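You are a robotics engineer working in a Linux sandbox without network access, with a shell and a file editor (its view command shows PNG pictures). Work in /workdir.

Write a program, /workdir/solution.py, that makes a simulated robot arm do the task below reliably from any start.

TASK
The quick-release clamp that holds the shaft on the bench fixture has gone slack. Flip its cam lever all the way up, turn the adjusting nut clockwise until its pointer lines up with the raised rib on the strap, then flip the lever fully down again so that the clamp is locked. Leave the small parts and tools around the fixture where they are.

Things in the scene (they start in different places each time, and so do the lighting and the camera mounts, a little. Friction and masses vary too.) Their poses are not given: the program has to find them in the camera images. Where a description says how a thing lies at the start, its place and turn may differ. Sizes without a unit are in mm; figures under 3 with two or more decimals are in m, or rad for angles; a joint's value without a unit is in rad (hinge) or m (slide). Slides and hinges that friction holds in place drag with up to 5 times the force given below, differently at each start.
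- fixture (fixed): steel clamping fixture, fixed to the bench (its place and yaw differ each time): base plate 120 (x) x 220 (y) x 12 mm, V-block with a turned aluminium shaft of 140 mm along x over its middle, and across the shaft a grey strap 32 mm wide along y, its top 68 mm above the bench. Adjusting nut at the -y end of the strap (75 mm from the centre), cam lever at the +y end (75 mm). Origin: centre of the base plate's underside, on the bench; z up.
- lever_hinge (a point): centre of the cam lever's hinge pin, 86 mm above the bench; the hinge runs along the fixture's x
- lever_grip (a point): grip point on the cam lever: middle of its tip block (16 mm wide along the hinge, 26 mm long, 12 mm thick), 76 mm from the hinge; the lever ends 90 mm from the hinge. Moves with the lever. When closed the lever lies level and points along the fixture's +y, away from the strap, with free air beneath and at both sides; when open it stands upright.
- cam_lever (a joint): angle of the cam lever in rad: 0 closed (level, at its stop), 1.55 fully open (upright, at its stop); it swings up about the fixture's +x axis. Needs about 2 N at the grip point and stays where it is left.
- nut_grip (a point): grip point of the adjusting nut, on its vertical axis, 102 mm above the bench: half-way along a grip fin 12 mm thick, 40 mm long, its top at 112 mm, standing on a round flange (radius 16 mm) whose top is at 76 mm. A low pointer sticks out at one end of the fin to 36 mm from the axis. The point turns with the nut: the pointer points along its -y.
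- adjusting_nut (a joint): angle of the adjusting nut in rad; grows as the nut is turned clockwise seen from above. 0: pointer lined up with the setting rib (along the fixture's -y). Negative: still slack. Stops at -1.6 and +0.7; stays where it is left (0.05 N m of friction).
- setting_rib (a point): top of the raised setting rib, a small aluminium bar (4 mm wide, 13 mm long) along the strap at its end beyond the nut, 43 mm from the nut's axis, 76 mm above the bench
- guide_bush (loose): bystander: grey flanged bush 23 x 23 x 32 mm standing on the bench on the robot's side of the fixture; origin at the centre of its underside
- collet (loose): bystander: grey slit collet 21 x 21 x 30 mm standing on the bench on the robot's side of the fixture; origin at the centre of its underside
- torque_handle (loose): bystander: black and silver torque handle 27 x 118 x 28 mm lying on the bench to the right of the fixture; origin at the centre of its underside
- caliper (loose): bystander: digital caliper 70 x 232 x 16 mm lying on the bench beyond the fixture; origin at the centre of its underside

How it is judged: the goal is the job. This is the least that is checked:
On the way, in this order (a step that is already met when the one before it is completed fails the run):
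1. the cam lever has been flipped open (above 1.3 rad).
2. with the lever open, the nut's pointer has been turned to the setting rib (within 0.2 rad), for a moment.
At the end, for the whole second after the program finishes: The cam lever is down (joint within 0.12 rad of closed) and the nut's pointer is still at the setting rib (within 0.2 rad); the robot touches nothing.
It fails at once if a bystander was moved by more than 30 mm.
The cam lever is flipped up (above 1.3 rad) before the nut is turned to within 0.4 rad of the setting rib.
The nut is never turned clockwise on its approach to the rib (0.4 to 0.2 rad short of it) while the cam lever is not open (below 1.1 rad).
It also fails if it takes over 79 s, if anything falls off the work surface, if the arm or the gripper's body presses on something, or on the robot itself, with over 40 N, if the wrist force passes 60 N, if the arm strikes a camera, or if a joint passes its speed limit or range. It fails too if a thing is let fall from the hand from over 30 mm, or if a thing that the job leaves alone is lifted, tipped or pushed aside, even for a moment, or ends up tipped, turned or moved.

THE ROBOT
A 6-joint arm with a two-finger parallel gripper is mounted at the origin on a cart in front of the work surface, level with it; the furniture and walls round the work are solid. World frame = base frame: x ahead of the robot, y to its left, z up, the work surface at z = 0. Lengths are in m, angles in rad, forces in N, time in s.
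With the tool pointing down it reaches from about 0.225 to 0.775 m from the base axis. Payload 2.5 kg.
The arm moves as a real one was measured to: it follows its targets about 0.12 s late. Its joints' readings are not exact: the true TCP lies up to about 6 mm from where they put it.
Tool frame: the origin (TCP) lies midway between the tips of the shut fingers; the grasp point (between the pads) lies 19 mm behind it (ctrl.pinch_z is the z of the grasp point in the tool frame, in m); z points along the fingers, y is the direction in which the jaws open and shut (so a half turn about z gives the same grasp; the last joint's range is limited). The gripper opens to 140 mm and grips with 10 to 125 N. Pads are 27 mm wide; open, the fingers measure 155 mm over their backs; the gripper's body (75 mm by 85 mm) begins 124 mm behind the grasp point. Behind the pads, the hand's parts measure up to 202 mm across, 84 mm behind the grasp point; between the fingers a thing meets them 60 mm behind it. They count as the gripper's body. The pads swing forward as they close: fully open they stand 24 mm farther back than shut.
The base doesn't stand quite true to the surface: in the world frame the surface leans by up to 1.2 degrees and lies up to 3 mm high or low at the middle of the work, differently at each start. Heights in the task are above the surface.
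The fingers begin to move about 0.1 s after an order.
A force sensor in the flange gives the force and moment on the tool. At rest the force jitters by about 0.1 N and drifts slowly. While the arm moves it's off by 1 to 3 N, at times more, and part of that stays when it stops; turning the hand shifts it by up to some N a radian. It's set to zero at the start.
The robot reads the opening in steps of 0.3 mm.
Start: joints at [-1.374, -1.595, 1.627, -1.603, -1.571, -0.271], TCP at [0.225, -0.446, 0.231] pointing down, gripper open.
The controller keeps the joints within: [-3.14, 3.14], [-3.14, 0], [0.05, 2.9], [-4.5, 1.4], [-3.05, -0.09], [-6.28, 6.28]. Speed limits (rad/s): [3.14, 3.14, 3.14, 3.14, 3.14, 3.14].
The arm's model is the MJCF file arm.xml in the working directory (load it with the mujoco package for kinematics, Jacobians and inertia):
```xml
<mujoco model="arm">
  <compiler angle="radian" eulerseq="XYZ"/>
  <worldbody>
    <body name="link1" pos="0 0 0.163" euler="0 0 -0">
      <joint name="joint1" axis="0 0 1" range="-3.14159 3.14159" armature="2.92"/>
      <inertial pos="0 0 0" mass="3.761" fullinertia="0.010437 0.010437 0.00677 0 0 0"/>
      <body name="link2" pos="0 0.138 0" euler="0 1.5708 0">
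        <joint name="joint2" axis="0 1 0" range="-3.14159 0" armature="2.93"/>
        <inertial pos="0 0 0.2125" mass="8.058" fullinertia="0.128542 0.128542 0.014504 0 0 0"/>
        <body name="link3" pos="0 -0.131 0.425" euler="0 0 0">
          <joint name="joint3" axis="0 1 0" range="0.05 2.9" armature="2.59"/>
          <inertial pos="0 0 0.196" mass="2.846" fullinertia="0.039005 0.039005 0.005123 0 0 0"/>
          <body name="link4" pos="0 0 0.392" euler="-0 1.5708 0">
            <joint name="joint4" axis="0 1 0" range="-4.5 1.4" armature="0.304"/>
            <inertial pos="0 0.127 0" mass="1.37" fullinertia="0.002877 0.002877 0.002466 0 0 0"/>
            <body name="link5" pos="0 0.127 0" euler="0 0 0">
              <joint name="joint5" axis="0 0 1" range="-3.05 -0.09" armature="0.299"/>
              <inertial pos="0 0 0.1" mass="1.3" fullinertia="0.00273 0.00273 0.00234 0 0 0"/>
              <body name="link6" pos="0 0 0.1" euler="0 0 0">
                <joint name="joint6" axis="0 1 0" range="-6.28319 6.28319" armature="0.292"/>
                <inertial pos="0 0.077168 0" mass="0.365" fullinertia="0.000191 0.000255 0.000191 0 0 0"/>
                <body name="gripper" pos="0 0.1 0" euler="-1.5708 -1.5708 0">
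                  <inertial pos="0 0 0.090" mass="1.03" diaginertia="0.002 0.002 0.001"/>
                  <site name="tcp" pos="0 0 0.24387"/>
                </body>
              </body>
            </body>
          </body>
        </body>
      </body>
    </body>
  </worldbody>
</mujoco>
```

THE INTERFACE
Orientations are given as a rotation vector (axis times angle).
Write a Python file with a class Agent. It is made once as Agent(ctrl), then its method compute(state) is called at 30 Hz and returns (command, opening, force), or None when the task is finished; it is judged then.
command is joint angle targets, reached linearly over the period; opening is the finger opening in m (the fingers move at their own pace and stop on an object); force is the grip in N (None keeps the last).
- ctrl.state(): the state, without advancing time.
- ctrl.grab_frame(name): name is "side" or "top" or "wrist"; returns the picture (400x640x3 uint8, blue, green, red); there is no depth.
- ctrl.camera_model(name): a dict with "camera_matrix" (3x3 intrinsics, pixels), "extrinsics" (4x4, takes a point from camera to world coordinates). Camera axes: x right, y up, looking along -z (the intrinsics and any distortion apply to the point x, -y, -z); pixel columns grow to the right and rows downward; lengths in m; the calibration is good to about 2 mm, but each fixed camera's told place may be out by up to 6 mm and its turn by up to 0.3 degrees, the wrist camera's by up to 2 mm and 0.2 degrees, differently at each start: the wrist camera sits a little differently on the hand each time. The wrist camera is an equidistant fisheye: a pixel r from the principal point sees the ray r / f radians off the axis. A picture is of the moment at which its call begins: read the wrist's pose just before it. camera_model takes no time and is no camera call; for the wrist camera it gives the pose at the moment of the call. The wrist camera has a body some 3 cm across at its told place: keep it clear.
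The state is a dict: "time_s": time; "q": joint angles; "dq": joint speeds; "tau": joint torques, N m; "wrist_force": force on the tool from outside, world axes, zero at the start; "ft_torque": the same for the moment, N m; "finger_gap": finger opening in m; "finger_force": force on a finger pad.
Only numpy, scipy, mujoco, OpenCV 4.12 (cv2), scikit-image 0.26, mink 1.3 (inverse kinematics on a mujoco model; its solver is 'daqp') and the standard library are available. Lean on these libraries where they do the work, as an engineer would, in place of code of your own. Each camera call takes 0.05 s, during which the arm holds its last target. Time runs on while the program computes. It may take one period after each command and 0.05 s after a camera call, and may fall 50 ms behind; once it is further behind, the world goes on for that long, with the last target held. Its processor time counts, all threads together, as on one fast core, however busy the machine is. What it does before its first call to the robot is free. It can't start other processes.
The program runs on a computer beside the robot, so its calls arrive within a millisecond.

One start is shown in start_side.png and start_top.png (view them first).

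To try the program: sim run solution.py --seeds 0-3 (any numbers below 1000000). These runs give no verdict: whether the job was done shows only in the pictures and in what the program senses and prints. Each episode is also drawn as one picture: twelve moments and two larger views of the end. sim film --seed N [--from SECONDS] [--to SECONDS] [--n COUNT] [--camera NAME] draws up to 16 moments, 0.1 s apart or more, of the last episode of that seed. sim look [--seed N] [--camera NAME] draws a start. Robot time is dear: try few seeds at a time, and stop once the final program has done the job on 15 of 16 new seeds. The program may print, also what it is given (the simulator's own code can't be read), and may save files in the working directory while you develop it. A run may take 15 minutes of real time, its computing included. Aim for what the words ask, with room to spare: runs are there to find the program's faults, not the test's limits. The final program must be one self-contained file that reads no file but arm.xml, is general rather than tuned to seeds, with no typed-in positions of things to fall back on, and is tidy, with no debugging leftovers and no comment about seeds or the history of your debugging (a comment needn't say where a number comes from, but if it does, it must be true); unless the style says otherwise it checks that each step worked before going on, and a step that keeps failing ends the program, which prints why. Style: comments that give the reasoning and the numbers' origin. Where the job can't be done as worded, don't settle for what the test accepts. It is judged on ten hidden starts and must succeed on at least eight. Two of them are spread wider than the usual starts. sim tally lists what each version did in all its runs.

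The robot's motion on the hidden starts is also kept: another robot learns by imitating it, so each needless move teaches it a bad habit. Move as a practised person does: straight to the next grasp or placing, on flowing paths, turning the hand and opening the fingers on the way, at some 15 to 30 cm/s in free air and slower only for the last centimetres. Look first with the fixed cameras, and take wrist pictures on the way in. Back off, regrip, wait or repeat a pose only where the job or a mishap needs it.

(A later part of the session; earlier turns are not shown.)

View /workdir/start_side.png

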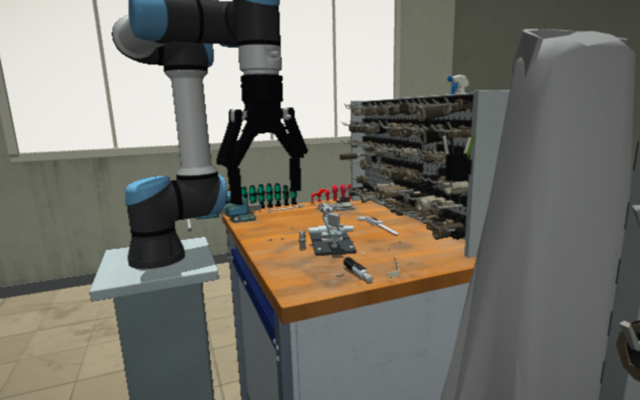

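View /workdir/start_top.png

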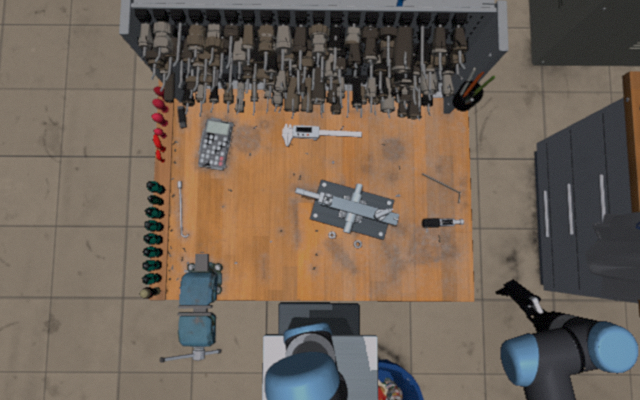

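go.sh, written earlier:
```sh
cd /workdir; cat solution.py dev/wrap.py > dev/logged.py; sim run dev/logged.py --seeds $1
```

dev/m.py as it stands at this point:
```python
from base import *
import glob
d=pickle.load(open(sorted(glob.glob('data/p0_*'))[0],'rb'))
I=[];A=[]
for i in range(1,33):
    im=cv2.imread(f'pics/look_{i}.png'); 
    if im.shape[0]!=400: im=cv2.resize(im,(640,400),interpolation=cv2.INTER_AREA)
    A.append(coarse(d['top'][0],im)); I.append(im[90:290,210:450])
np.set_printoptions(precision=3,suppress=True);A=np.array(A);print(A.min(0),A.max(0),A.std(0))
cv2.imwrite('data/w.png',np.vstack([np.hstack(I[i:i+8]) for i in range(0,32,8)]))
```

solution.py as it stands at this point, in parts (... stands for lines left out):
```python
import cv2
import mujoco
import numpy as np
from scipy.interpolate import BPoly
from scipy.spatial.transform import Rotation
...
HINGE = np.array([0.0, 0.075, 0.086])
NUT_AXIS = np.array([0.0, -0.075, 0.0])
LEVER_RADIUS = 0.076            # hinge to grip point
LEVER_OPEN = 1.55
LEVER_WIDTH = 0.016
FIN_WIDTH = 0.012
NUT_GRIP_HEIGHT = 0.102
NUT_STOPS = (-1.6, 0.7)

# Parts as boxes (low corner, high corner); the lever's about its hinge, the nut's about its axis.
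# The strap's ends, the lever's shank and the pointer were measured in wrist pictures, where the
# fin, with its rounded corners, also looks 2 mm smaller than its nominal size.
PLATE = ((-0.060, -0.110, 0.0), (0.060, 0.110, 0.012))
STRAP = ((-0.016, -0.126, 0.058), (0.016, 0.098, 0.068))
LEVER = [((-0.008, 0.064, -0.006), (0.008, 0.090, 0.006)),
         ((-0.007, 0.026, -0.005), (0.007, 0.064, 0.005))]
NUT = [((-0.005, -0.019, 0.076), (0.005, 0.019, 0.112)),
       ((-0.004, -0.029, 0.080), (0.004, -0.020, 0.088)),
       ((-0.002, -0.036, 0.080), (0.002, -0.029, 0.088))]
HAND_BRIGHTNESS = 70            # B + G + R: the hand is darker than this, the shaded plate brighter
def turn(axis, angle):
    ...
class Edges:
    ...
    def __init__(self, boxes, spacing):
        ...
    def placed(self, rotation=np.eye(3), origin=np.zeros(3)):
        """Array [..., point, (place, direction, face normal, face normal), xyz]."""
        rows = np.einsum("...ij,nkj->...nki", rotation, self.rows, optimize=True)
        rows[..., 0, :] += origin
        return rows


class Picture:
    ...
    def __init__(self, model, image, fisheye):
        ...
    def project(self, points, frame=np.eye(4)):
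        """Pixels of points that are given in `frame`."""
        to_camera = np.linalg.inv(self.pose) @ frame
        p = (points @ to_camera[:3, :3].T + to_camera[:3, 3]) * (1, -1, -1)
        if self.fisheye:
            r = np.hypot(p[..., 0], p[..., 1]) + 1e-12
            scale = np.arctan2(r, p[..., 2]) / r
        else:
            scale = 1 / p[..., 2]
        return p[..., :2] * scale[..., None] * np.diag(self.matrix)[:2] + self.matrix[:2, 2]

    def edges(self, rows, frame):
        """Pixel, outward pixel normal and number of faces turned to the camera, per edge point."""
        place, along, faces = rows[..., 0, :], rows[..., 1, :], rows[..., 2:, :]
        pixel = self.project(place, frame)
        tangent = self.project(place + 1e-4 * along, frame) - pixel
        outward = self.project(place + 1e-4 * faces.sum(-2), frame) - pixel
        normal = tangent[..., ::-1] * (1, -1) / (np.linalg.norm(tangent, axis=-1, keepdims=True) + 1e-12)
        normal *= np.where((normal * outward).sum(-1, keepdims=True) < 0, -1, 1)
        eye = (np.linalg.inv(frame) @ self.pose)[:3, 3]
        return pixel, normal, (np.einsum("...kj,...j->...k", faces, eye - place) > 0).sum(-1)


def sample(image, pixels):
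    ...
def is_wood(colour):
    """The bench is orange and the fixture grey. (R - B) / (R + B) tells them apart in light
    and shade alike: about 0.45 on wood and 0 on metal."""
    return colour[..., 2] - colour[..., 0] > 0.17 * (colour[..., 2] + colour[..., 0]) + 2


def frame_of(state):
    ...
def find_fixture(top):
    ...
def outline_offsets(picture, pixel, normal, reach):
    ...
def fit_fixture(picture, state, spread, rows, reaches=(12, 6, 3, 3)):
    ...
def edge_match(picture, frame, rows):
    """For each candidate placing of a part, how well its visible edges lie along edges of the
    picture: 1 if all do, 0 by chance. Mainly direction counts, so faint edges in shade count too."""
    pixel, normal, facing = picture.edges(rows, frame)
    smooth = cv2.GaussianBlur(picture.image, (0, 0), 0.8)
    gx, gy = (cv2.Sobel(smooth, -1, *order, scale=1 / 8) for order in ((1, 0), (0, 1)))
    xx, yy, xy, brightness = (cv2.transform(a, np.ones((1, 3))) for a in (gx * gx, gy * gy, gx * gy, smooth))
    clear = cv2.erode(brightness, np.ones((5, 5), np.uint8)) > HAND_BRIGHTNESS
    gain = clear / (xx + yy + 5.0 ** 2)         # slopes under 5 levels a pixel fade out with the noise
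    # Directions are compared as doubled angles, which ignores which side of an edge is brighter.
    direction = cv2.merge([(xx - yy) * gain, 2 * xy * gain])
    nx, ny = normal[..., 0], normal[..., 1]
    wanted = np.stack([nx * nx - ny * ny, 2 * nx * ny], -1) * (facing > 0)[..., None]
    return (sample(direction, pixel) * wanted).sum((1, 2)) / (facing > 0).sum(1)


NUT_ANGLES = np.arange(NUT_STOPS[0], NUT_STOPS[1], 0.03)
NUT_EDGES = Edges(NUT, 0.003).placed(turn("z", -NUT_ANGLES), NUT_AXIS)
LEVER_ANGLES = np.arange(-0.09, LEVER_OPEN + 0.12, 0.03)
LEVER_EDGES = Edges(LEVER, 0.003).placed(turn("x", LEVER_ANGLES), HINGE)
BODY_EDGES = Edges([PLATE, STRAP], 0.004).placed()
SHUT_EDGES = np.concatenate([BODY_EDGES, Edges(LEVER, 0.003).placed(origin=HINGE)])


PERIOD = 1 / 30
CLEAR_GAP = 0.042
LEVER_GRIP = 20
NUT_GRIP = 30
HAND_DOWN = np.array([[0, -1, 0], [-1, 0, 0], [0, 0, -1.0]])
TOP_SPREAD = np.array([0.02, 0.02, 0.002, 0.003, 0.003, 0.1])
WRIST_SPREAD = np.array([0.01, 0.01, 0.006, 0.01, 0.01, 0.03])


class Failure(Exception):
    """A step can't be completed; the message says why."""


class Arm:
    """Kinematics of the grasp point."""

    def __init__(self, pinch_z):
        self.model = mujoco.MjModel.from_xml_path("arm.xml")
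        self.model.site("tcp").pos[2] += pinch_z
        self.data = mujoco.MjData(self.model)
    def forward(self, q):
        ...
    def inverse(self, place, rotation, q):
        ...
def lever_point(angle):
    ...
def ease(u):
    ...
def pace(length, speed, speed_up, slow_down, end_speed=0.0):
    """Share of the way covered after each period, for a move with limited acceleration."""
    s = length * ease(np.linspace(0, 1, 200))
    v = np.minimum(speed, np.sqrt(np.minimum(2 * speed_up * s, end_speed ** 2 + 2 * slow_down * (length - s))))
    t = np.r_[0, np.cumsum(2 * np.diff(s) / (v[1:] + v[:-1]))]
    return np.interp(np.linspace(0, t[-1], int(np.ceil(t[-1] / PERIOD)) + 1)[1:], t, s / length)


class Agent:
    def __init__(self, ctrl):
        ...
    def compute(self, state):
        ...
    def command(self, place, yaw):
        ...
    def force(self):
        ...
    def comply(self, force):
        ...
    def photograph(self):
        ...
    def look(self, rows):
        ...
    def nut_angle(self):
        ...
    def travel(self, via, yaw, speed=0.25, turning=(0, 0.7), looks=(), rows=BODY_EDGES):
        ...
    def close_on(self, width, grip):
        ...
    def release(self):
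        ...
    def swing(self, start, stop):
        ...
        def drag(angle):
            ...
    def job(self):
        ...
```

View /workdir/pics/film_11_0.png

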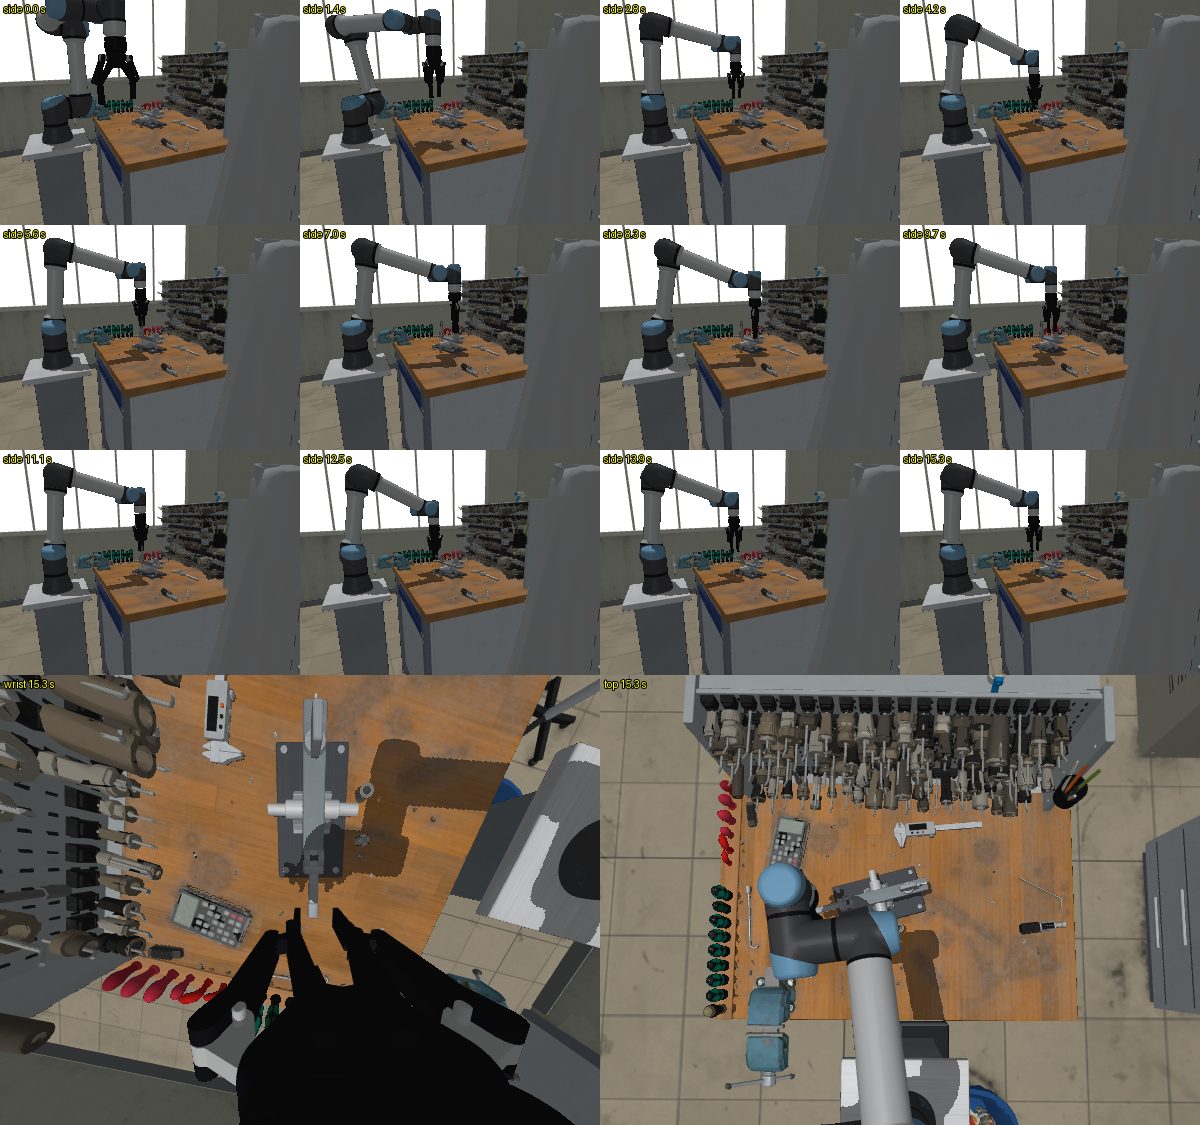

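```bash
cd /workdir; cat > dev/v.py <<'E'
import sys,pickle; sys.path.insert(0,'.')
from solution import *
np.set_printoptions(precision=4,suppress=True,linewidth=150)
R=[]
for f in sys.argv[1:]:
    L,PP=pickle.load(open(f,'rb')); I=[];print(f)
    for t,K,E,im,s in PP:
        P=Picture({'camera_matrix':K,'extrinsics':E},im,True); s2,n=fit_fixture(P,s,WRIST_SPREAD,BODY_EDGES if t>4 else SHUT_EDGES); F=frame_of(s2)
        m=edge_match(P,F,NUT_EDGES); ml=edge_match(P,F,LEVER_EDGES)
        sec=lambda m,A:m[abs(A-A[m.argmax()])>.2].max()
        print('%.1f'%t,s2,n,'nut %.2f %.2f %.2f lever %.2f %.2f %.2f'%(NUT_ANGLES[m.argmax()],m.max(),sec(m,NUT_ANGLES),LEVER_ANGLES[ml.argmax()],ml.max(),sec(ml,LEVER_ANGLES)))
        im=cv2.resize(cv2.convertScaleAbs(im[:360,220:460],alpha=1.3),None,fx=2,fy=2,interpolation=cv2.INTER_CUBIC)
        for rows in (NUT_EDGES[m.argmax()],LEVER_EDGES[ml.argmax()],BODY_EDGES):
            p,_,fc=P.edges(rows,F)
            for a in p[fc>0]: cv2.circle(im,tuple(int(x) for x in (a-(220,0)+.5)*2),1,(0,0,255),-1)
        I.append(im)
    I=(I+[I[0]*0]*8)[:8]; R=[np.hstack(I[:4]),np.hstack(I[4:])]
cv2.imwrite('data/w.png',np.vstack(R))
E
python dev/v.py data/r_*0.614.pkl data/r_*0.552.pkl
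```

View /workdir/data/w.png

```text
data/r_1799221209_0.614.pkl
2.5 [ 0.6138  0.061  -0.0023 -0.0006  0.0156  0.1418] 161 nut -1.03 0.39 0.14 lever 0.30 0.17 0.17
3.1 [ 0.6142  0.0607 -0.0023 -0.0034  0.0082  0.1405] 165 nut -1.09 0.02 0.00 lever 0.00 0.57 0.43
5.9 [ 0.6141  0.0606 -0.0024 -0.0023  0.0129  0.1413] 143 nut -1.06 0.47 0.25 lever 1.53 0.40 0.17
6.7 [ 0.6113  0.0608 -0.0023  0.0014  0.0124  0.1407] 132 nut -1.06 0.48 0.20 lever 1.65 0.02 0.01
9.3 [ 0.6134  0.0614 -0.0022  0.0024  0.016   0.1411] 98 nut -0.07 0.39 0.29 lever -0.09 0.00 0.00
10.1 [ 0.6136  0.0607 -0.0022  0.0033  0.015   0.1416] 117 nut -0.07 0.45 0.28 lever 1.53 0.25 0.10
14.0 [ 0.6144  0.0607 -0.0027  0.0004  0.0145  0.1406] 102 nut -1.60 0.00 0.00 lever -0.09 0.57 0.45
data/r_1799221209_0.552.pkl
2.4 [0.5516 0.0704 0.0029 0.0057 0.0002 0.2639] 163 nut -1.15 0.56 0.21 lever 0.93 0.09 0.08
3.0 [ 0.5521  0.0701  0.002   0.0074 -0.0048  0.2655] 173 nut 0.62 0.00 0.00 lever 0.03 0.57 0.37
5.9 [ 0.552   0.07    0.0026  0.0107 -0.0059  0.2654] 146 nut -1.15 0.48 0.25 lever 1.50 0.58 0.25
6.7 [ 0.5496  0.0685  0.0024  0.0172 -0.007   0.2655] 139 nut -1.15 0.22 0.10 lever 0.81 0.04 0.02
9.2 [ 0.5513  0.0702  0.0026  0.0174 -0.0062  0.265 ] 94 nut -0.01 0.37 0.16 lever -0.09 0.00 0.00
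9.9 [ 0.5516  0.0697  0.0028  0.0182 -0.0063  0.2657] 118 nut -0.43 0.29 0.20 lever 1.44 0.12 0.05
13.9 [ 0.5523  0.0701  0.0022  0.0167 -0.0065  0.2652] 109 nut -1.60 0.00 0.00 lever -0.06 0.58 0.43
```

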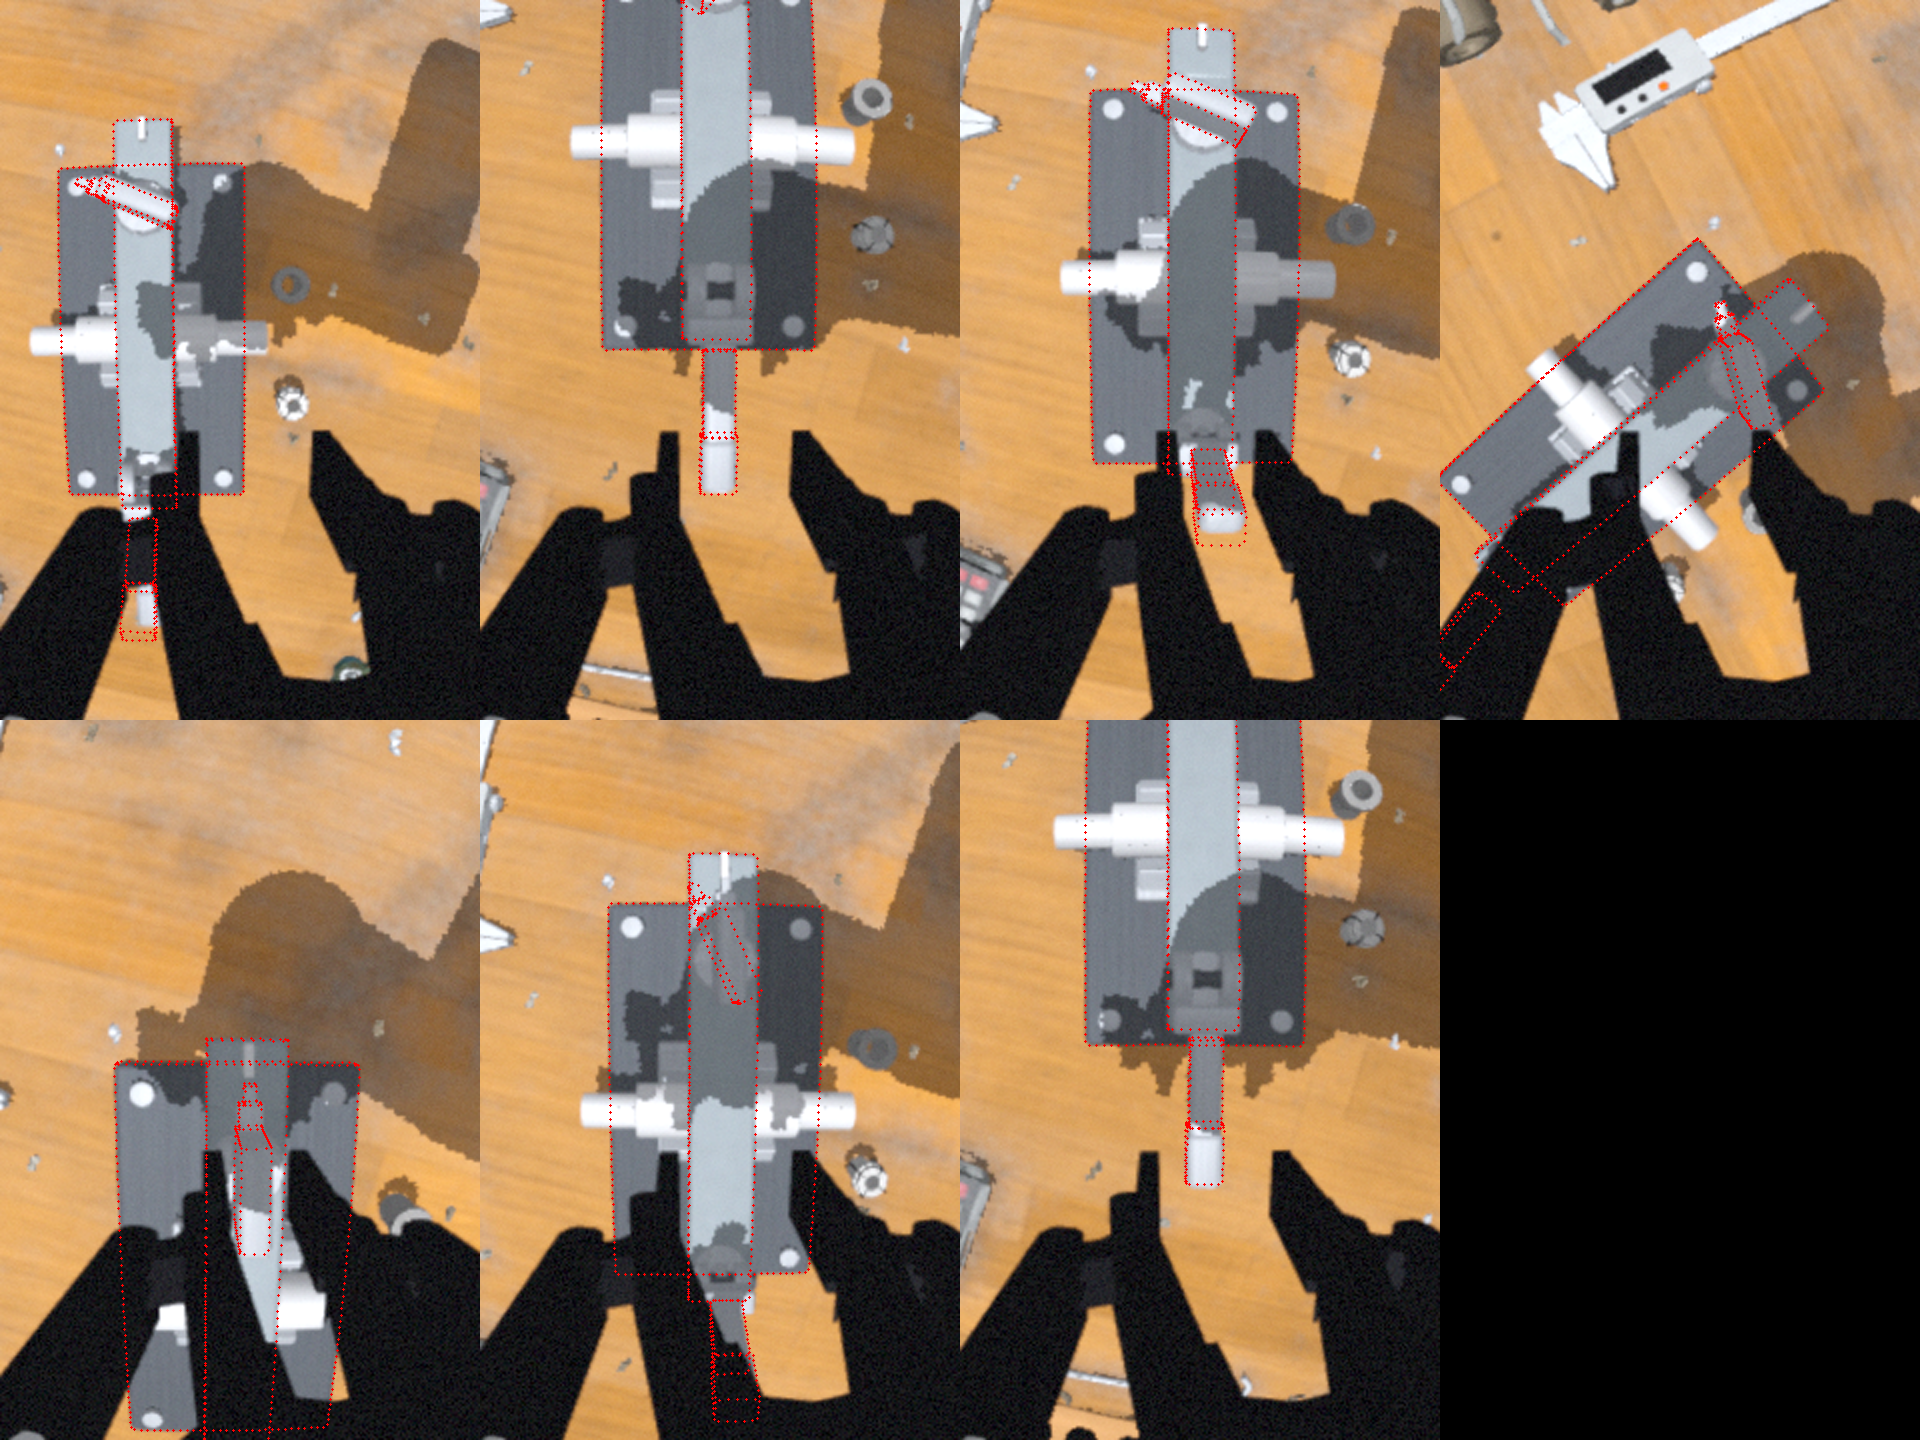

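```bash
cd /workdir; cat > solution.py <<'E'
"""Re-tension a quick-release clamp: lever up, nut round to the rib, lever down.

The overhead camera finds the fixture; wrist pictures taken on the way in refine its pose and
read the nut. The hand points down throughout, because a hand that tilted with the lever could
swing the wrist into the tool rack behind the fixture. So the lever's tip is pinched lightly
and rolls between the pads, as it would between finger and thumb.

Lengths are in m, angles in rad, forces in N. Hand poses are in the fixture's frame.
"""
import cv2
import mujoco
import numpy as np
from scipy.interpolate import BPoly
from scipy.spatial.transform import Rotation

# ---- The fixture, from the task sheet ----
HINGE = np.array([0.0, 0.075, 0.086])
LEVER_RADIUS = 0.076            # hinge to grip point
LEVER_SHUT, LEVER_OPEN = 0.0, 1.55
LEVER_WIDTH = 0.016
NUT_AXIS = np.array([0.0, -0.075, 0.0])
NUT_STOPS = (-1.6, 0.7)
FIN_WIDTH = 0.012

# Parts as boxes (low corner, high corner); the lever's about its hinge, the nut's about its axis.
# The strap's ends, the lever's shank and the pointer were measured in wrist pictures, where the
# fin, with its rounded corners, also looks 2 mm smaller than the sheet says.
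PLATE = ((-0.060, -0.110, 0.0), (0.060, 0.110, 0.012))
STRAP = ((-0.016, -0.126, 0.058), (0.016, 0.098, 0.068))
LEVER = [((-0.008, 0.064, -0.006), (0.008, 0.090, 0.006)),
         ((-0.007, 0.026, -0.005), (0.007, 0.064, 0.005))]
NUT = [((-0.005, -0.019, 0.076), (0.005, 0.019, 0.112)),
       ((-0.004, -0.029, 0.080), (0.004, -0.020, 0.088)),
       ((-0.002, -0.036, 0.080), (0.002, -0.029, 0.088))]

# ---- Seeing ----
HAND_BRIGHTNESS = 70            # B + G + R: the hand is darker than this, the shaded plate brighter
MIN_SUPPORT = 50                # outline points behind a pose fit; a good one has about 100 or more
# How far (x, y, z, lean, lean, yaw) may be out before a fit. One distant view can't tell height
# or lean, so the overhead fit keeps the bench level and only the wrist fits find them.
TOP_SPREAD = np.array([0.02, 0.02, 0.002, 0.003, 0.003, 0.1])
WRIST_SPREAD = np.array([0.01, 0.01, 0.006, 0.01, 0.01, 0.03])

# ---- Moving ----
PERIOD = 1 / 30
UP = np.array([0.0, 0.0, 1.0])
# The hand at yaw 0: jaws along the hinge, camera on the side the pointer has to end up on.
HAND_DOWN = np.array([[0.0, -1.0, 0.0], [-1.0, 0.0, 0.0], [0.0, 0.0, -1.0]])
FIN_GRIP = NUT_AXIS + 0.107 * UP        # the fingertips, 19 mm lower, are level with the pointer's top
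LOOKOUT = np.array([0.0, 0.06, 0.22])   # after a mishap: sees lever and nut, 25 mm above the open lever
CLEAR_GAP = 0.044               # more than the fin's 42 mm diagonal; 14 mm each side of the lever
LEVER_PINCH = 20                # carries the lever's drag (up to 10 N) yet lets the tip roll
NUT_PINCH = 30                  # across 27 mm pads 0.8 N m, three times the nut's greatest drag
CREEP = 0.06                    # the rolling tip was measured to fall behind by this share of its way
FEEL_SPEED = 0.02               # m/s, on to the lever's stop
STOP_FORCE = 5                  # rise above the running drag that marks the stop; noise is under 1 N
BUMP_FORCE = 15                 # in free air; turning the hand alone shifts the reading by up to 8 N
JAM_FORCE = 35                  # while holding; well short of the 60 N allowed at the wrist
# The held hand yields at this speed per newton. Against the measured stiffness of about 10 N/mm
# that sheds a load in 0.3 s, slowly enough to be stable with the arm's lag.
COMPLIANCE = 0.00035
TURN_RATE = 1.7                 # rad/s of hand yaw; leaves room for the base's turn below 3.14
TRIES = 3


class Mishap(Exception):
    """A step didn't work; the message says how."""


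def turn(axis, angle):
    """Rotation matrix, or a stack of them, about x, y or z."""
    return Rotation.from_rotvec(np.multiply.outer(angle, np.eye(3)["xyz".index(axis)])).as_matrix()


def frame_of(pose):
    """4x4 matrix of a fixture pose (x, y, z, lean about x, lean about y, yaw)."""
    frame = np.eye(4)
    frame[:3, :3] = Rotation.from_rotvec([pose[3], pose[4], 0]).as_matrix() @ turn("z", pose[5])
    frame[:3, 3] = pose[:3]
    return frame


# ------------------------------------------------------------------------------------ vision

def box_edges(boxes, spacing, rotation=np.eye(3), origin=np.zeros(3)):
    """Points along the boxes' edges: array [..., point, (place, direction, two face normals), xyz].
    A stack of rotations gives a stack of placings."""
    rows, eye = [], np.eye(3)
    for box in np.array(boxes):
        for a, b, c in ((0, 1, 2), (1, 2, 0), (2, 0, 1)):
            count = max(1, round((box[1, a] - box[0, a]) / spacing))
            for along in np.linspace(*box[:, a], 2 * count + 1)[1::2]:
                for i, j in np.ndindex(2, 2):
                    place = along * eye[a] + box[i, b] * eye[b] + box[j, c] * eye[c]
                    rows.append((place, eye[a], (2 * i - 1) * eye[b], (2 * j - 1) * eye[c]))
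    rows = np.einsum("...ij,nkj->...nki", rotation, np.array(rows))
    rows[..., 0, :] += origin
    return rows


NUT_ANGLES = np.arange(*NUT_STOPS, 0.025)
NUT_EDGES = box_edges(NUT, 0.003, turn("z", -NUT_ANGLES), NUT_AXIS)
LEVER_ANGLES = np.linspace(LEVER_SHUT, LEVER_OPEN, 40)
LEVER_EDGES = box_edges(LEVER, 0.003, turn("x", LEVER_ANGLES), HINGE)
BODY_EDGES = box_edges([PLATE, STRAP], 0.004)


def sample(image, pixels):
    return cv2.remap(image, pixels.astype(np.float32), None, cv2.INTER_LINEAR)


def is_wood(colour):
    """The bench is orange and the fixture grey. (R - B) / (R + B) tells them apart in light and
    shade alike; the 2 levels on top keep noise in black pixels from passing for wood."""
    return colour[..., 2] - colour[..., 0] > 0.17 * (colour[..., 2] + colour[..., 0]) + 2


class Picture:
    """A camera frame with the camera's told pose at that moment."""

    def __init__(self, model, image, fisheye):
        self.image, self.fisheye = image.astype(np.float32), fisheye
        self.matrix, self.pose = np.asarray(model["camera_matrix"]), np.asarray(model["extrinsics"])

    def project(self, points, frame=np.eye(4)):
        """Pixels of points that are given in `frame`."""
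        to_camera = np.linalg.inv(self.pose) @ frame
        p = (points @ to_camera[:3, :3].T + to_camera[:3, 3]) * (1, -1, -1)
        if self.fisheye:
            r = np.hypot(p[..., 0], p[..., 1]) + 1e-12
            scale = np.arctan2(r, p[..., 2]) / r
        else:
            scale = 1 / p[..., 2]
        return p[..., :2] * scale[..., None] * np.diag(self.matrix)[:2] + self.matrix[:2, 2]

    def project_edges(self, edges, frame):
        """Per edge point: pixel, outward normal in the picture, and how many of its two faces are
        turned to the camera (0: hidden, 1: on the box's outline)."""
        place, along, faces = edges[..., 0, :], edges[..., 1, :], edges[..., 2:, :]
        pixel = self.project(place, frame)
        tangent = self.project(place + 1e-4 * along, frame) - pixel
        outward = self.project(place + 1e-4 * faces.sum(-2), frame) - pixel
        normal = tangent[..., ::-1] * (1, -1) / (np.linalg.norm(tangent, axis=-1, keepdims=True) + 1e-12)
        normal *= np.where((normal * outward).sum(-1, keepdims=True) < 0, -1, 1)
        eye = (np.linalg.inv(frame) @ self.pose)[:3, 3]
        return pixel, normal, (np.einsum("...kj,...j->...k", faces, eye - place) > 0).sum(-1)


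def find_fixture(top):
    """Rough pose of the fixture from the overhead picture, searching the arm's reach."""
    cell = 0.003
    x, y = np.meshgrid(np.arange(0.2, 0.8, cell), np.arange(-0.5, 0.5, cell), indexing="ij")
    grey = ~is_wood(sample(top.image, top.project(np.dstack([x, y, np.full_like(x, PLATE[1][2])]))))
    # A 75 mm disc fits inside the plate, but not inside the tools or the fixture's thin parts.
    disc = cv2.getStructuringElement(cv2.MORPH_ELLIPSE, (25, 25))
    blobs = cv2.morphologyEx(grey.astype(np.uint8), cv2.MORPH_OPEN, disc)
    found = []
    for contour in cv2.findContours(blobs, cv2.RETR_LIST, cv2.CHAIN_APPROX_SIMPLE)[0]:
        (col, row), sides, degrees = cv2.minAreaRect(contour)
        misfit = np.abs(np.sort(sides) * cell - 2 * np.array(PLATE[1][:2])).sum()
        if misfit > 0.06:
            continue
        yaw = -np.radians(degrees - (90 if sides[0] < sides[1] else 0))
        for end in (yaw, yaw + np.pi):
            # The shut lever reaches 55 mm beyond the plate, which tells the two ends apart.
            pose = np.array([x[0, 0] + row * cell, y[0, 0] + col * cell, 0, 0, 0, end])
            middle = LEVER_EDGES[:1, :, 0] * (0.5, 1, 1)
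            bare = is_wood(sample(top.image, top.project(middle, frame_of(pose)))).mean()
            found.append((misfit + 0.05 * bare, pose))
    if not found:
        raise Mishap("no plate of the fixture's size is in the overhead picture")
    return min(found, key=lambda candidate: candidate[0])[1]


def outline_offsets(picture, pixel, normal, reach):
    """How many pixels out along each normal metal gives way to wood, and whether it does."""
    steps = np.arange(-reach - 2, reach + 3)
    colour = sample(picture.image, pixel[:, None] + steps[:, None] * normal[:, None])
    wood = is_wood(colour)
    metal = ~wood & (colour.sum(-1) > HAND_BRIGHTNESS)
    crossing = metal[:, :-4] & metal[:, 1:-3] & wood[:, 2:-2] & wood[:, 3:-1] & wood[:, 4:]
    nearest = np.where(crossing, np.abs(steps[2:-2]), np.inf).argmin(1)
    # R - B mixes linearly within a pixel, so its sum over the crossing places the edge finely.
    window = np.take_along_axis(colour[..., 2] - colour[..., 0], nearest[:, None] + np.arange(5), 1)
    share = (window - window[:, :1]) / np.maximum(window[:, 4:] - window[:, :1], 1)
    return steps[nearest + 4] + 0.5 - np.clip(share, 0, 1).sum(1), crossing.any(1)


def fit_fixture(picture, prior, spread, lever_angle, reaches):
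    """Refine the fixture's pose on its outline against the bench, in rounds that search ever fewer
    pixels (`reaches`). Returns the pose and the number of outline points that agree with it."""
    edges = np.concatenate([BODY_EDGES, LEVER_EDGES[np.abs(LEVER_ANGLES - lever_angle).argmin()]])
    pose = prior.copy()
    for reach in reaches:
        pixel, normal, facing = picture.project_edges(edges, frame_of(pose))
        place, pixel, normal = edges[facing == 1, 0], pixel[facing == 1], normal[facing == 1]
        offset, seen = outline_offsets(picture, pixel, normal, reach)
        jacobian = np.stack([((picture.project(place, frame_of(pose + nudge)) - pixel) * normal).sum(1)
                             for nudge in 1e-5 * np.eye(6)], 1) / 1e-5
        step = np.zeros(6)
        # Reweighted least squares: points that caught another part's outline fade out.
        for scale in np.geomspace(reach, max(0.7, reach / 6), 4):
            weighted = jacobian.T * seen / (1 + ((offset - jacobian @ step) / scale) ** 2) ** 2
            step = np.linalg.solve(weighted @ jacobian + np.diag(spread ** -2),
                                   weighted @ offset + (prior - pose) / spread ** 2)
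        pose += step
    return pose, np.count_nonzero(seen & (np.abs(offset - jacobian @ step) < 1))


def edge_match(picture, pose, placings):
    """For each candidate placing of a part, how well its visible edges lie along edges of the
    picture: 1 if all do, 0 by chance. Mainly direction counts, so faint edges in shade count too."""
    pixel, normal, facing = picture.project_edges(placings, frame_of(pose))
    smooth = cv2.GaussianBlur(picture.image, (0, 0), 0.8)
    gx, gy = (cv2.Sobel(smooth, -1, *order, scale=1 / 8) for order in ((1, 0), (0, 1)))
    xx, yy, xy, brightness = (cv2.transform(a, np.ones((1, 3))) for a in (gx * gx, gy * gy, gx * gy, smooth))
    off_hand = cv2.erode(brightness, np.ones((5, 5), np.uint8)) > HAND_BRIGHTNESS
    gain = off_hand / (xx + yy + 2.0 ** 2)      # slopes under 2 levels a pixel are mostly noise
    # Directions are compared as doubled angles, which ignores which side of an edge is brighter.
    direction = cv2.merge([(xx - yy) * gain, 2 * xy * gain])
    nx, ny = normal[..., 0], normal[..., 1]
    wanted = np.stack([nx * nx - ny * ny, 2 * nx * ny], -1) * (facing > 0)[..., None]
    return (sample(direction, pixel) * wanted).sum((1, 2)) / (facing > 0).sum(1)


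def cross_check(name, scores, angles, expected):
    """Touch has said where a part is. Object if the picture clearly puts it elsewhere: a shadow's
    edge can match slightly better than the part itself, so a small lead doesn't count."""
    if scores.max() - scores[np.abs(angles - expected) < 0.1].max() > 0.12:
        raise Mishap(f"the {name} is seen at {angles[scores.argmax()]:.2f} rad, not {expected:.2f}")


# ------------------------------------------------------------------------------------ motion

class Arm:
    """Kinematics of the grasp point."""

    def __init__(self, pinch_z):
        self.model = mujoco.MjModel.from_xml_path("arm.xml")
        self.model.site("tcp").pos[2] += pinch_z
        self.data = mujoco.MjData(self.model)
        self.site = self.data.site("tcp")

    def forward(self, q):
        self.data.qpos[:] = q
        mujoco.mj_kinematics(self.model, self.data)
        return self.site.xpos.copy(), self.site.xmat.reshape(3, 3).copy()

    def inverse(self, place, rotation, q):
        """Newton steps from the last target, which is never more than a period away."""
        jacobian = np.zeros((6, 6))
        for _ in range(3):
            p, r = self.forward(q)
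            mujoco.mj_comPos(self.model, self.data)
            mujoco.mj_jacSite(self.model, self.data, jacobian[:3], jacobian[3:], self.site.id)
            q = q + np.linalg.solve(jacobian, np.r_[place - p, Rotation.from_matrix(rotation @ r.T).as_rotvec()])
        if np.linalg.norm(self.forward(q)[0] - place) > 0.001:
            raise Mishap("the fixture is out of reach")
        return q


def lever_tip(angle):
    return HINGE + LEVER_RADIUS * np.array([0, np.cos(angle), np.sin(angle)])


def ease(u):
    """0 to 1 with zero slope at both ends; the steepest slope is 1.5."""
    u = np.clip(u, 0, 1)
    return u * u * (3 - 2 * u)


def pace(length, speed, speed_up, slow_down, end_speed=0.0, least_time=0.0):
    """Share of the way covered after each period, for a move with limited acceleration."""
    length = max(length, 1e-4)
    s = length * ease(np.linspace(0, 1, 200))
    v = np.minimum(speed, np.sqrt(np.minimum(2 * speed_up * s, end_speed ** 2 + 2 * slow_down * (length - s))))
    t = np.r_[0, np.cumsum(2 * np.diff(s) / (v[1:] + v[:-1]))]
    periods = int(np.ceil(max(t[-1], least_time) / PERIOD))
    return np.interp(np.linspace(0, t[-1], periods + 1)[1:], t, s / length)


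class Agent:
    """The job is written as generators that yield one command a period."""

    def __init__(self, ctrl):
        self.ctrl = ctrl
        self.arm = Arm(ctrl.pinch_z)
        self.state = self.q = None
        self.fixture_seen = None            # latest estimate of the fixture's pose
        self.fixture = None                 # the pose steered by, which glides towards it
        self.lever_angle = LEVER_SHUT
        self.nut_scores = np.zeros(len(NUT_ANGLES))     # summed over pictures, as shadows move
        self.place, self.yaw = None, 0.0    # target of the grasp point and the hand's yaw
        self.give = np.zeros(3)             # how far the hand has yielded; turns with the hand
        self.zero = np.zeros(3)             # force reading with nothing touched
        self.opening, self.pinch = CLEAR_GAP, LEVER_PINCH
        self.commands = self.job()

    def compute(self, state):
        self.state = state
        try:
            return next(self.commands, None)
        except Mishap as mishap:
            print("Stopped:", mishap)
            return None

    # ---- The job ----

    def job(self):
        self.locate()
        for name, step in (("opening the lever", self.open_lever), ("turning the nut", self.set_nut),
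                           ("shutting the lever", self.shut_lever)):
            for tries_left in reversed(range(TRIES)):
                try:
                    yield from step()
                    break
                except Mishap as mishap:
                    print(f"Mishap while {name}: {mishap}")
                    yield from self.back_off()
                    if not tries_left:
                        raise Mishap(f"{name} failed {TRIES} times; the last time, {mishap}")
        yield from self.travel([self.place + 0.06 * UP], 0.0)
        print("Done: the nut is at the rib and the lever is down.")

    def open_lever(self):
        # The path bends over the fixture's middle, where the wrist camera sees all of it.
        tip = lever_tip(self.lever_angle)
        yield from self.travel([self.place[2] * UP, tip + 0.11 * UP, tip + 0.06 * UP, tip], 0.0,
                               looks=(0.17, 0.05))
        yield from self.flip_lever(LEVER_OPEN)

    def set_nut(self):
        # Closing pads square the fin to the hand, so the nut's starting angle need only be roughly
        # right: where it ends is set by the hand's yaw against the fixture.
        start_yaw = -NUT_ANGLES[self.nut_scores.argmax()]
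        end_fixture, end_zero = self.fixture_seen.copy(), self.force()
        yield from self.travel([FIN_GRIP + (0, 0.03, 0.07), FIN_GRIP + 0.065 * UP, FIN_GRIP + 0.04 * UP, FIN_GRIP],
                               start_yaw, looks=(0.035,))
        yield from self.close_on("nut's fin", FIN_WIDTH, NUT_PINCH)
        # The errors of the camera's mount and of the force reading turn with the hand. Both were
        # just met at yaw 0 as well, so they are blended back to those values during the turn.
        start_fixture, start_zero = self.fixture_seen.copy(), self.zero
        for share in pace(abs(start_yaw), 1.3, 5, 4):
            self.fixture_seen = start_fixture + share * (end_fixture - start_fixture)
            self.zero = start_zero + share * (end_zero - start_zero)
            yield self.command(FIN_GRIP, start_yaw * (1 - share))
            self.yield_to(self.held_load(FIN_WIDTH) * (1, 1, 0))
        for _ in range(round(1 / PERIOD)):      # the hand is still catching up with its target
            if abs(self.hand_pose()[1]) < 0.02:
                break
            yield self.command(FIN_GRIP, 0.0)
            self.yield_to(self.held_load(FIN_WIDTH) * (1, 1, 0))
        # A fin 0.1 rad askew would hold the 27 mm pads 2.7 mm further apart.
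        if abs(self.hand_pose()[1]) > 0.05 or self.state["finger_gap"] > FIN_WIDTH + 0.0015:
            raise Mishap("the nut didn't follow the hand to the rib")
        yield from self.release()
        cross_check("nut", edge_match(self.photograph(), self.fixture_seen, NUT_EDGES), NUT_ANGLES, 0.0)

    def shut_lever(self):
        # Fin and lever now lie in one plane, so the open jaws slide off the one and on to the other.
        tip = lever_tip(self.lever_angle)
        bend = (self.place + tip) / 2
        bend[2] = max(self.place[2], tip[2])
        yield from self.travel([bend, tip], 0.0)
        yield from self.flip_lever(LEVER_SHUT)

    def flip_lever(self, stop):
        """Pinch the tip, swing it round until the stop is felt, let go and look."""
        yield from self.close_on("lever", LEVER_WIDTH, LEVER_PINCH)
        start = self.lever_angle
        sense = 1 if stop == LEVER_OPEN else -1
        drags = []

        def swing_to(angle):
            yield self.command(lever_tip(angle) + CREEP * (lever_tip(angle) - lever_tip(start)), 0.0)
            load = self.held_load(LEVER_WIDTH)
            ahead = sense * np.array([0, -np.sin(angle), np.cos(angle)])
            drags.append(-load @ ahead)
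            self.yield_to(load + drags[-1] * ahead)         # give way in every direction but ahead

        # The arm trails its target by about 5 mm, so it is still short of the stop after this.
        for share in pace(abs(stop - start) * LEVER_RADIUS, 0.14, 0.45, 0.3, FEEL_SPEED):
            yield from swing_to(start + share * (stop - start))
        running = np.median(drags[-8:])
        for beyond in np.arange(0, 0.2, FEEL_SPEED * PERIOD / LEVER_RADIUS)[1:]:
            yield from swing_to(stop + sense * beyond)
            if drags[-1] > running + STOP_FORCE:
                break
        else:
            raise Mishap("the lever's stop wasn't felt")
        self.stand()
        yield from self.release()
        self.lever_angle = stop
        cross_check("lever", edge_match(self.look(), self.fixture_seen, LEVER_EDGES), LEVER_ANGLES, stop)

    def back_off(self):
        """Let go, rise clear and see afresh where everything is."""
        self.stand()
        yield from self.release()
        above = np.r_[self.place[:2], LOOKOUT[2]]
        yield from self.travel([above], self.yaw, guarded=False)
        yield from self.travel([LOOKOUT], 0.0)
        self.nut_scores[:] = 0
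        self.lever_angle = LEVER_ANGLES[edge_match(self.look(), self.fixture_seen, LEVER_EDGES).argmax()]

    # ---- Seeing ----

    def photograph(self, name="wrist"):
        model = self.ctrl.camera_model(name)
        return Picture(model, self.ctrl.grab_frame(name), fisheye=name == "wrist")

    def locate(self):
        top = self.photograph("top")
        pose, support = fit_fixture(top, find_fixture(top), TOP_SPREAD, LEVER_SHUT, (6, 3, 2))
        if support < MIN_SUPPORT:
            raise Mishap("the plate in the overhead picture doesn't have the fixture's outline")
        self.fixture, self.fixture_seen = pose, pose.copy()
        self.q = np.array(self.state["q"])
        self.place, self.yaw = self.hand_pose()

    def look(self):
        """Take a wrist picture and update the fixture's pose and the nut's angle from it."""
        picture = self.photograph()
        pose, support = fit_fixture(picture, self.fixture_seen, WRIST_SPREAD, self.lever_angle, (12, 6, 3, 3))
        if support < MIN_SUPPORT:
            raise Mishap("the wrist camera can't make out the fixture")
        self.fixture_seen = pose
        self.nut_scores += edge_match(picture, pose, NUT_EDGES)
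        return picture

    # ---- Moving and feeling ----

    def hand_pose(self):
        """Where the joint readings put the grasp point, and the hand's yaw."""
        place, rotation = self.arm.forward(self.state["q"])
        frame = frame_of(self.fixture)
        turned = frame[:3, :3].T @ rotation @ HAND_DOWN.T
        return frame[:3, :3].T @ (place - frame[:3, 3]), np.arctan2(turned[1, 0], turned[0, 0])

    def force(self):
        return turn("z", self.fixture[5]).T @ self.state["wrist_force"]

    def held_load(self, width):
        """Force from the part in the hand, which must be neither lost nor jammed."""
        load = self.force() - self.zero
        if self.state["finger_gap"] < width - 0.004:
            raise Mishap("the part slipped out of the fingers")
        if np.linalg.norm(load) > JAM_FORCE:
            raise Mishap(f"the part jammed at {np.linalg.norm(load):.0f} N")
        return load

    def yield_to(self, load):
        """Let the target drift with a load; the first 1 N is within the sensor's error."""
        self.give += COMPLIANCE * PERIOD * turn("z", -self.yaw) @ (load - np.clip(load, -1, 1))

    def command(self, place, yaw):
        self.place, self.yaw = place, yaw
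        self.fixture += 0.25 * (self.fixture_seen - self.fixture)
        frame, spin = frame_of(self.fixture), turn("z", yaw)
        self.q = self.arm.inverse(frame[:3, :3] @ (place + spin @ self.give) + frame[:3, 3],
                                  frame[:3, :3] @ spin @ HAND_DOWN, self.q)
        return self.q, self.opening, self.pinch

    def stand(self):
        """Bring the target back to where the hand is, so that it stops pressing on."""
        self.place, self.yaw = self.hand_pose()
        self.give = np.zeros(3)

    def travel(self, via, yaw, looks=(), guarded=True):
        """Move along the Bezier curve with control points `via`, turning to `yaw` on the way and
        taking a wrist picture at each of the distances `looks` from the end."""
        curve = BPoly(np.array([self.place + turn("z", self.yaw) @ self.give, *via])[:, None], [0, 1])
        self.give = np.zeros(3)
        u = np.linspace(0, 1, 200)
        s = np.r_[0, np.cumsum(np.linalg.norm(np.diff(curve(u), axis=0), axis=1))]
        # The turn takes the middle 70 % of the time, when the jaws are clear of both parts.
        start_yaw, turning = self.yaw, 0.7
        shares = pace(s[-1], 0.28, 0.6, 0.3, least_time=1.5 * abs(yaw - start_yaw) / TURN_RATE / turning)
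        looks, untouched = list(looks), self.force()
        for tick, share in enumerate(shares, 1):
            turned = ease((tick / len(shares) - 0.1) / turning)
            yield self.command(curve(np.interp(share * s[-1], s, u)), start_yaw + turned * (yaw - start_yaw))
            if guarded and np.linalg.norm(self.force() - untouched) > BUMP_FORCE:
                raise Mishap("the hand bumped into something")
            if looks and (1 - share) * s[-1] < looks[0]:
                looks.pop(0)
                self.look()

    def close_on(self, name, width, pinch):
        """Pinch a part that can't move sideways, so the hand has to centre itself on it."""
        self.opening, self.pinch = 0.0, pinch
        jaws = turn("z", self.yaw)[:, 0]
        gaps, untouched = [], []
        for tick in range(round(1.5 / PERIOD)):
            yield self.command(self.place, self.yaw)
            gaps.append(self.state["finger_gap"])
            if tick < 4:                        # the fingers are only just starting to move
                untouched.append(self.force())
                self.zero = np.mean(untouched, 0)
                continue
            side = self.held_load(width) @ jaws
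            self.yield_to(side * jaws)
            if abs(gaps[-1] - width) < 0.002 and gaps[-2] - gaps[-1] < 0.0005 and abs(side) < 10:
                return
        raise Mishap(f"the fingers didn't settle on the {name} (gap {1000 * gaps[-1]:.0f} mm)")

    def release(self):
        """Open until the pads are 4 mm off the wider part; they finish opening on the move."""
        self.opening = CLEAR_GAP
        for _ in range(round(1 / PERIOD)):
            yield self.command(self.place, self.yaw)
            if self.state["finger_gap"] > LEVER_WIDTH + 0.008:
                return
        raise Mishap("the fingers didn't open")
E
cat > dev/wrap.py <<'E'

import pickle as _pk, time as _t
_A=Agent; _cc=cross_check
def cross_check(name,scores,angles,expected):
    print('  see %s %.2f score %.2f lead %.2f'%(name,angles[scores.argmax()],scores.max(),scores.max()-scores[np.abs(angles-expected)<.1].max())); _cc(name,scores,angles,expected)
class Agent(_A):
    def __init__(s,c):
        super().__init__(c); s.L=[]; s.P=[]
    def photograph(s,name='wrist'):
        p=super().photograph(name)
        if name=='wrist': s.P.append((s.state['time_s'],p.matrix,p.pose,p.image.astype(np.uint8),s.fixture_seen.copy(),s.lever_angle))
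        return p
    def compute(s,st):
        r=super().compute(st)
        if r is not None:
            s.L.append(np.r_[st['time_s'],s.place,s.yaw,s.hand_pose()[0],s.force(),st['finger_gap'],st['finger_force'],s.give,st['ft_torque'][2],s.opening,st['dq']])
        else:
            n='data/s_%d_%.3f.pkl'%(_t.time(),s.fixture[0]); print(n,s.fixture.round(3),'nut0 %.2f'%-max(l[4] for l in s.L if l[0]>4))
            _pk.dump((np.array(s.L),s.P),open(n,'wb'))
        return r
E
cat > dev/t3.py <<'E'
import sys,pickle,glob,time; sys.path.insert(0,'.')
from solution import *
d=pickle.load(open(sorted(glob.glob('data/p0_*'))[0],'rb'))
for f in sorted(glob.glob('pics/look_*')):
    P=Picture(d['top'][0],cv2.imread(f),False); t=time.time(); a=find_fixture(P); b,n=fit_fixture(P,a,TOP_SPREAD,0,(6,3,2)); print(f[10:-4],b[[0,1,5]].round(2),n,round(time.time()-t,3),end=' | ')
E
python dev/t3.py; bash dev/go.sh 0,102,106,126
```

```text
1 [ 0.54 -0.07 -0.42] 210 0.017 | 10 [0.49 0.14 0.19] 213 0.011 | 11 [0.6  0.01 0.2 ] 223 0.011 | 12 [ 0.61 -0.16 -0.27] 219 0.009 | 13 [ 0.5   0.03 -0.17] 223 0.01 | 14 [ 0.53 -0.03  0.11] 209 0.009 | 15 [0.64 0.04 0.  ] 233 0.01 | 16 [ 0.43 -0.13  0.02] 220 0.009 | 17 [0.51 0.03 0.59] 221 0.012 | 18 [ 0.48 -0.02 -0.08] 214 0.01 | 19 [ 0.52  0.07 -0.07] 222 0.011 | 2 [0.6  0.08 0.44] 205 0.01 | 20 [0.56 0.08 0.11] 229 0.011 | 21 [ 0.61 -0.04  0.08] 215 0.01 | 22 [0.59 0.01 0.22] 197 0.011 | 23 [0.48 0.02 0.22] 217 0.01 | 24 [ 0.46 -0.09 -0.12] 222 0.011 | 25 [ 0.51 -0.08 -0.11] 224 0.009 | 26 [ 0.48  0.04 -0.12] 207 0.01 | 27 [0.52 0.06 0.64] 209 0.009 | 28 [ 0.6  -0.14  0.21] 199 0.011 | 29 [ 0.47  0.   -0.22] 223 0.01 | 3 [ 0.54 -0.12 -0.6 ] 217 0.01 | 30 [ 0.51 -0.14  0.01] 199 0.01 | 31 [ 0.47 -0.16 -0.62] 189 0.011 | 32 [ 0.55  0.07 -0.04] 224 0.01 | 4 [ 0.49 -0.13 -0.26] 206 0.011 | 5 [ 0.58 -0.08 -0.43] 216 0.01 | 6 [ 0.57 -0.05  0.14] 221 0.01 | 7 [ 0.62 -0.09  0.22] 206 0.009 | 8 [ 0.51  0.05 -0.05] 228 0.01 | 9 [0.62 0.08 0.03] 217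 0.009 | seed 0: ran (14.28 s)
  peaks (forces smoothed over 0.04 s; joint_speed as a share of its limit): {'wrist_N': 20.51, 'joint_speed': 0.64}
  printed:
      see lever 1.51 score 0.57 lead 0.00
      see nut 0.02 score 0.45 lead 0.00
      see lever 0.00 score 0.54 lead 0.00
    Done: the nut is at the rib and the lever is down.
    data/s_1799221409_0.552.pkl [ 0.552  0.07   0.002  0.01  -0.006  0.265] nut0 -1.15
seed 102: ran (13.58 s)
  peaks (forces smoothed over 0.04 s; joint_speed as a share of its limit): {'wrist_N': 21.32, 'joint_speed': 0.66}
  printed:
      see lever 1.51 score 0.55 lead 0.00
      see nut 0.02 score 0.44 lead 0.00
      see lever 0.00 score 0.52 lead 0.00
    Done: the nut is at the rib and the lever is down.
    data/s_1799221409_0.541.pkl [ 0.541 -0.104 -0.006  0.013 -0.001 -0.617] nut0 -1.13
seed 106: ran (13.72 s)
  peaks (forces smoothed over 0.04 s; joint_speed as a share of its limit): {'wrist_N': 20.92, 'joint_speed': 0.58}
  printed:
      see lever 1.51 score 0.48 lead 0.00
      see nut 0.02 score 0.57 lead 0.00
      see lever 0.00 score 0.49 lead 0.00
    Done: the nut is at the rib and the lever is down.
    data/s_1799221409_0.652.pkl [ 0.652 -0.107  0.     0.008 -0.018  0.265] nut0 -1.05
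seed 126: ran (13.38 s)
  peaks (forces smoothed over 0.04 s; joint_speed as a share of its limit): {'wrist_N': 26.26, 'joint_speed': 0.4}
  printed:
      see lever 1.51 score 0.55 lead 0.00
      see nut 0.02 score 0.49 lead 0.00
      see lever 0.00 score 0.54 lead 0.00
    Done: the nut is at the rib and the lever is down.
    data/s_1799221417_0.524.pkl [ 0.524  0.039 -0.003 -0.017 -0.002  0.632] nut0 -0.60
seed 0 drawn, picture: /workdir/pics/film_15_0.png
seed 102 drawn, picture: /workdir/pics/film_15_102.png
seed 106 drawn, picture: /workdir/pics/film_15_106.png
seed 126 drawn, picture: /workdir/pics/film_15_126.png
4 run
```

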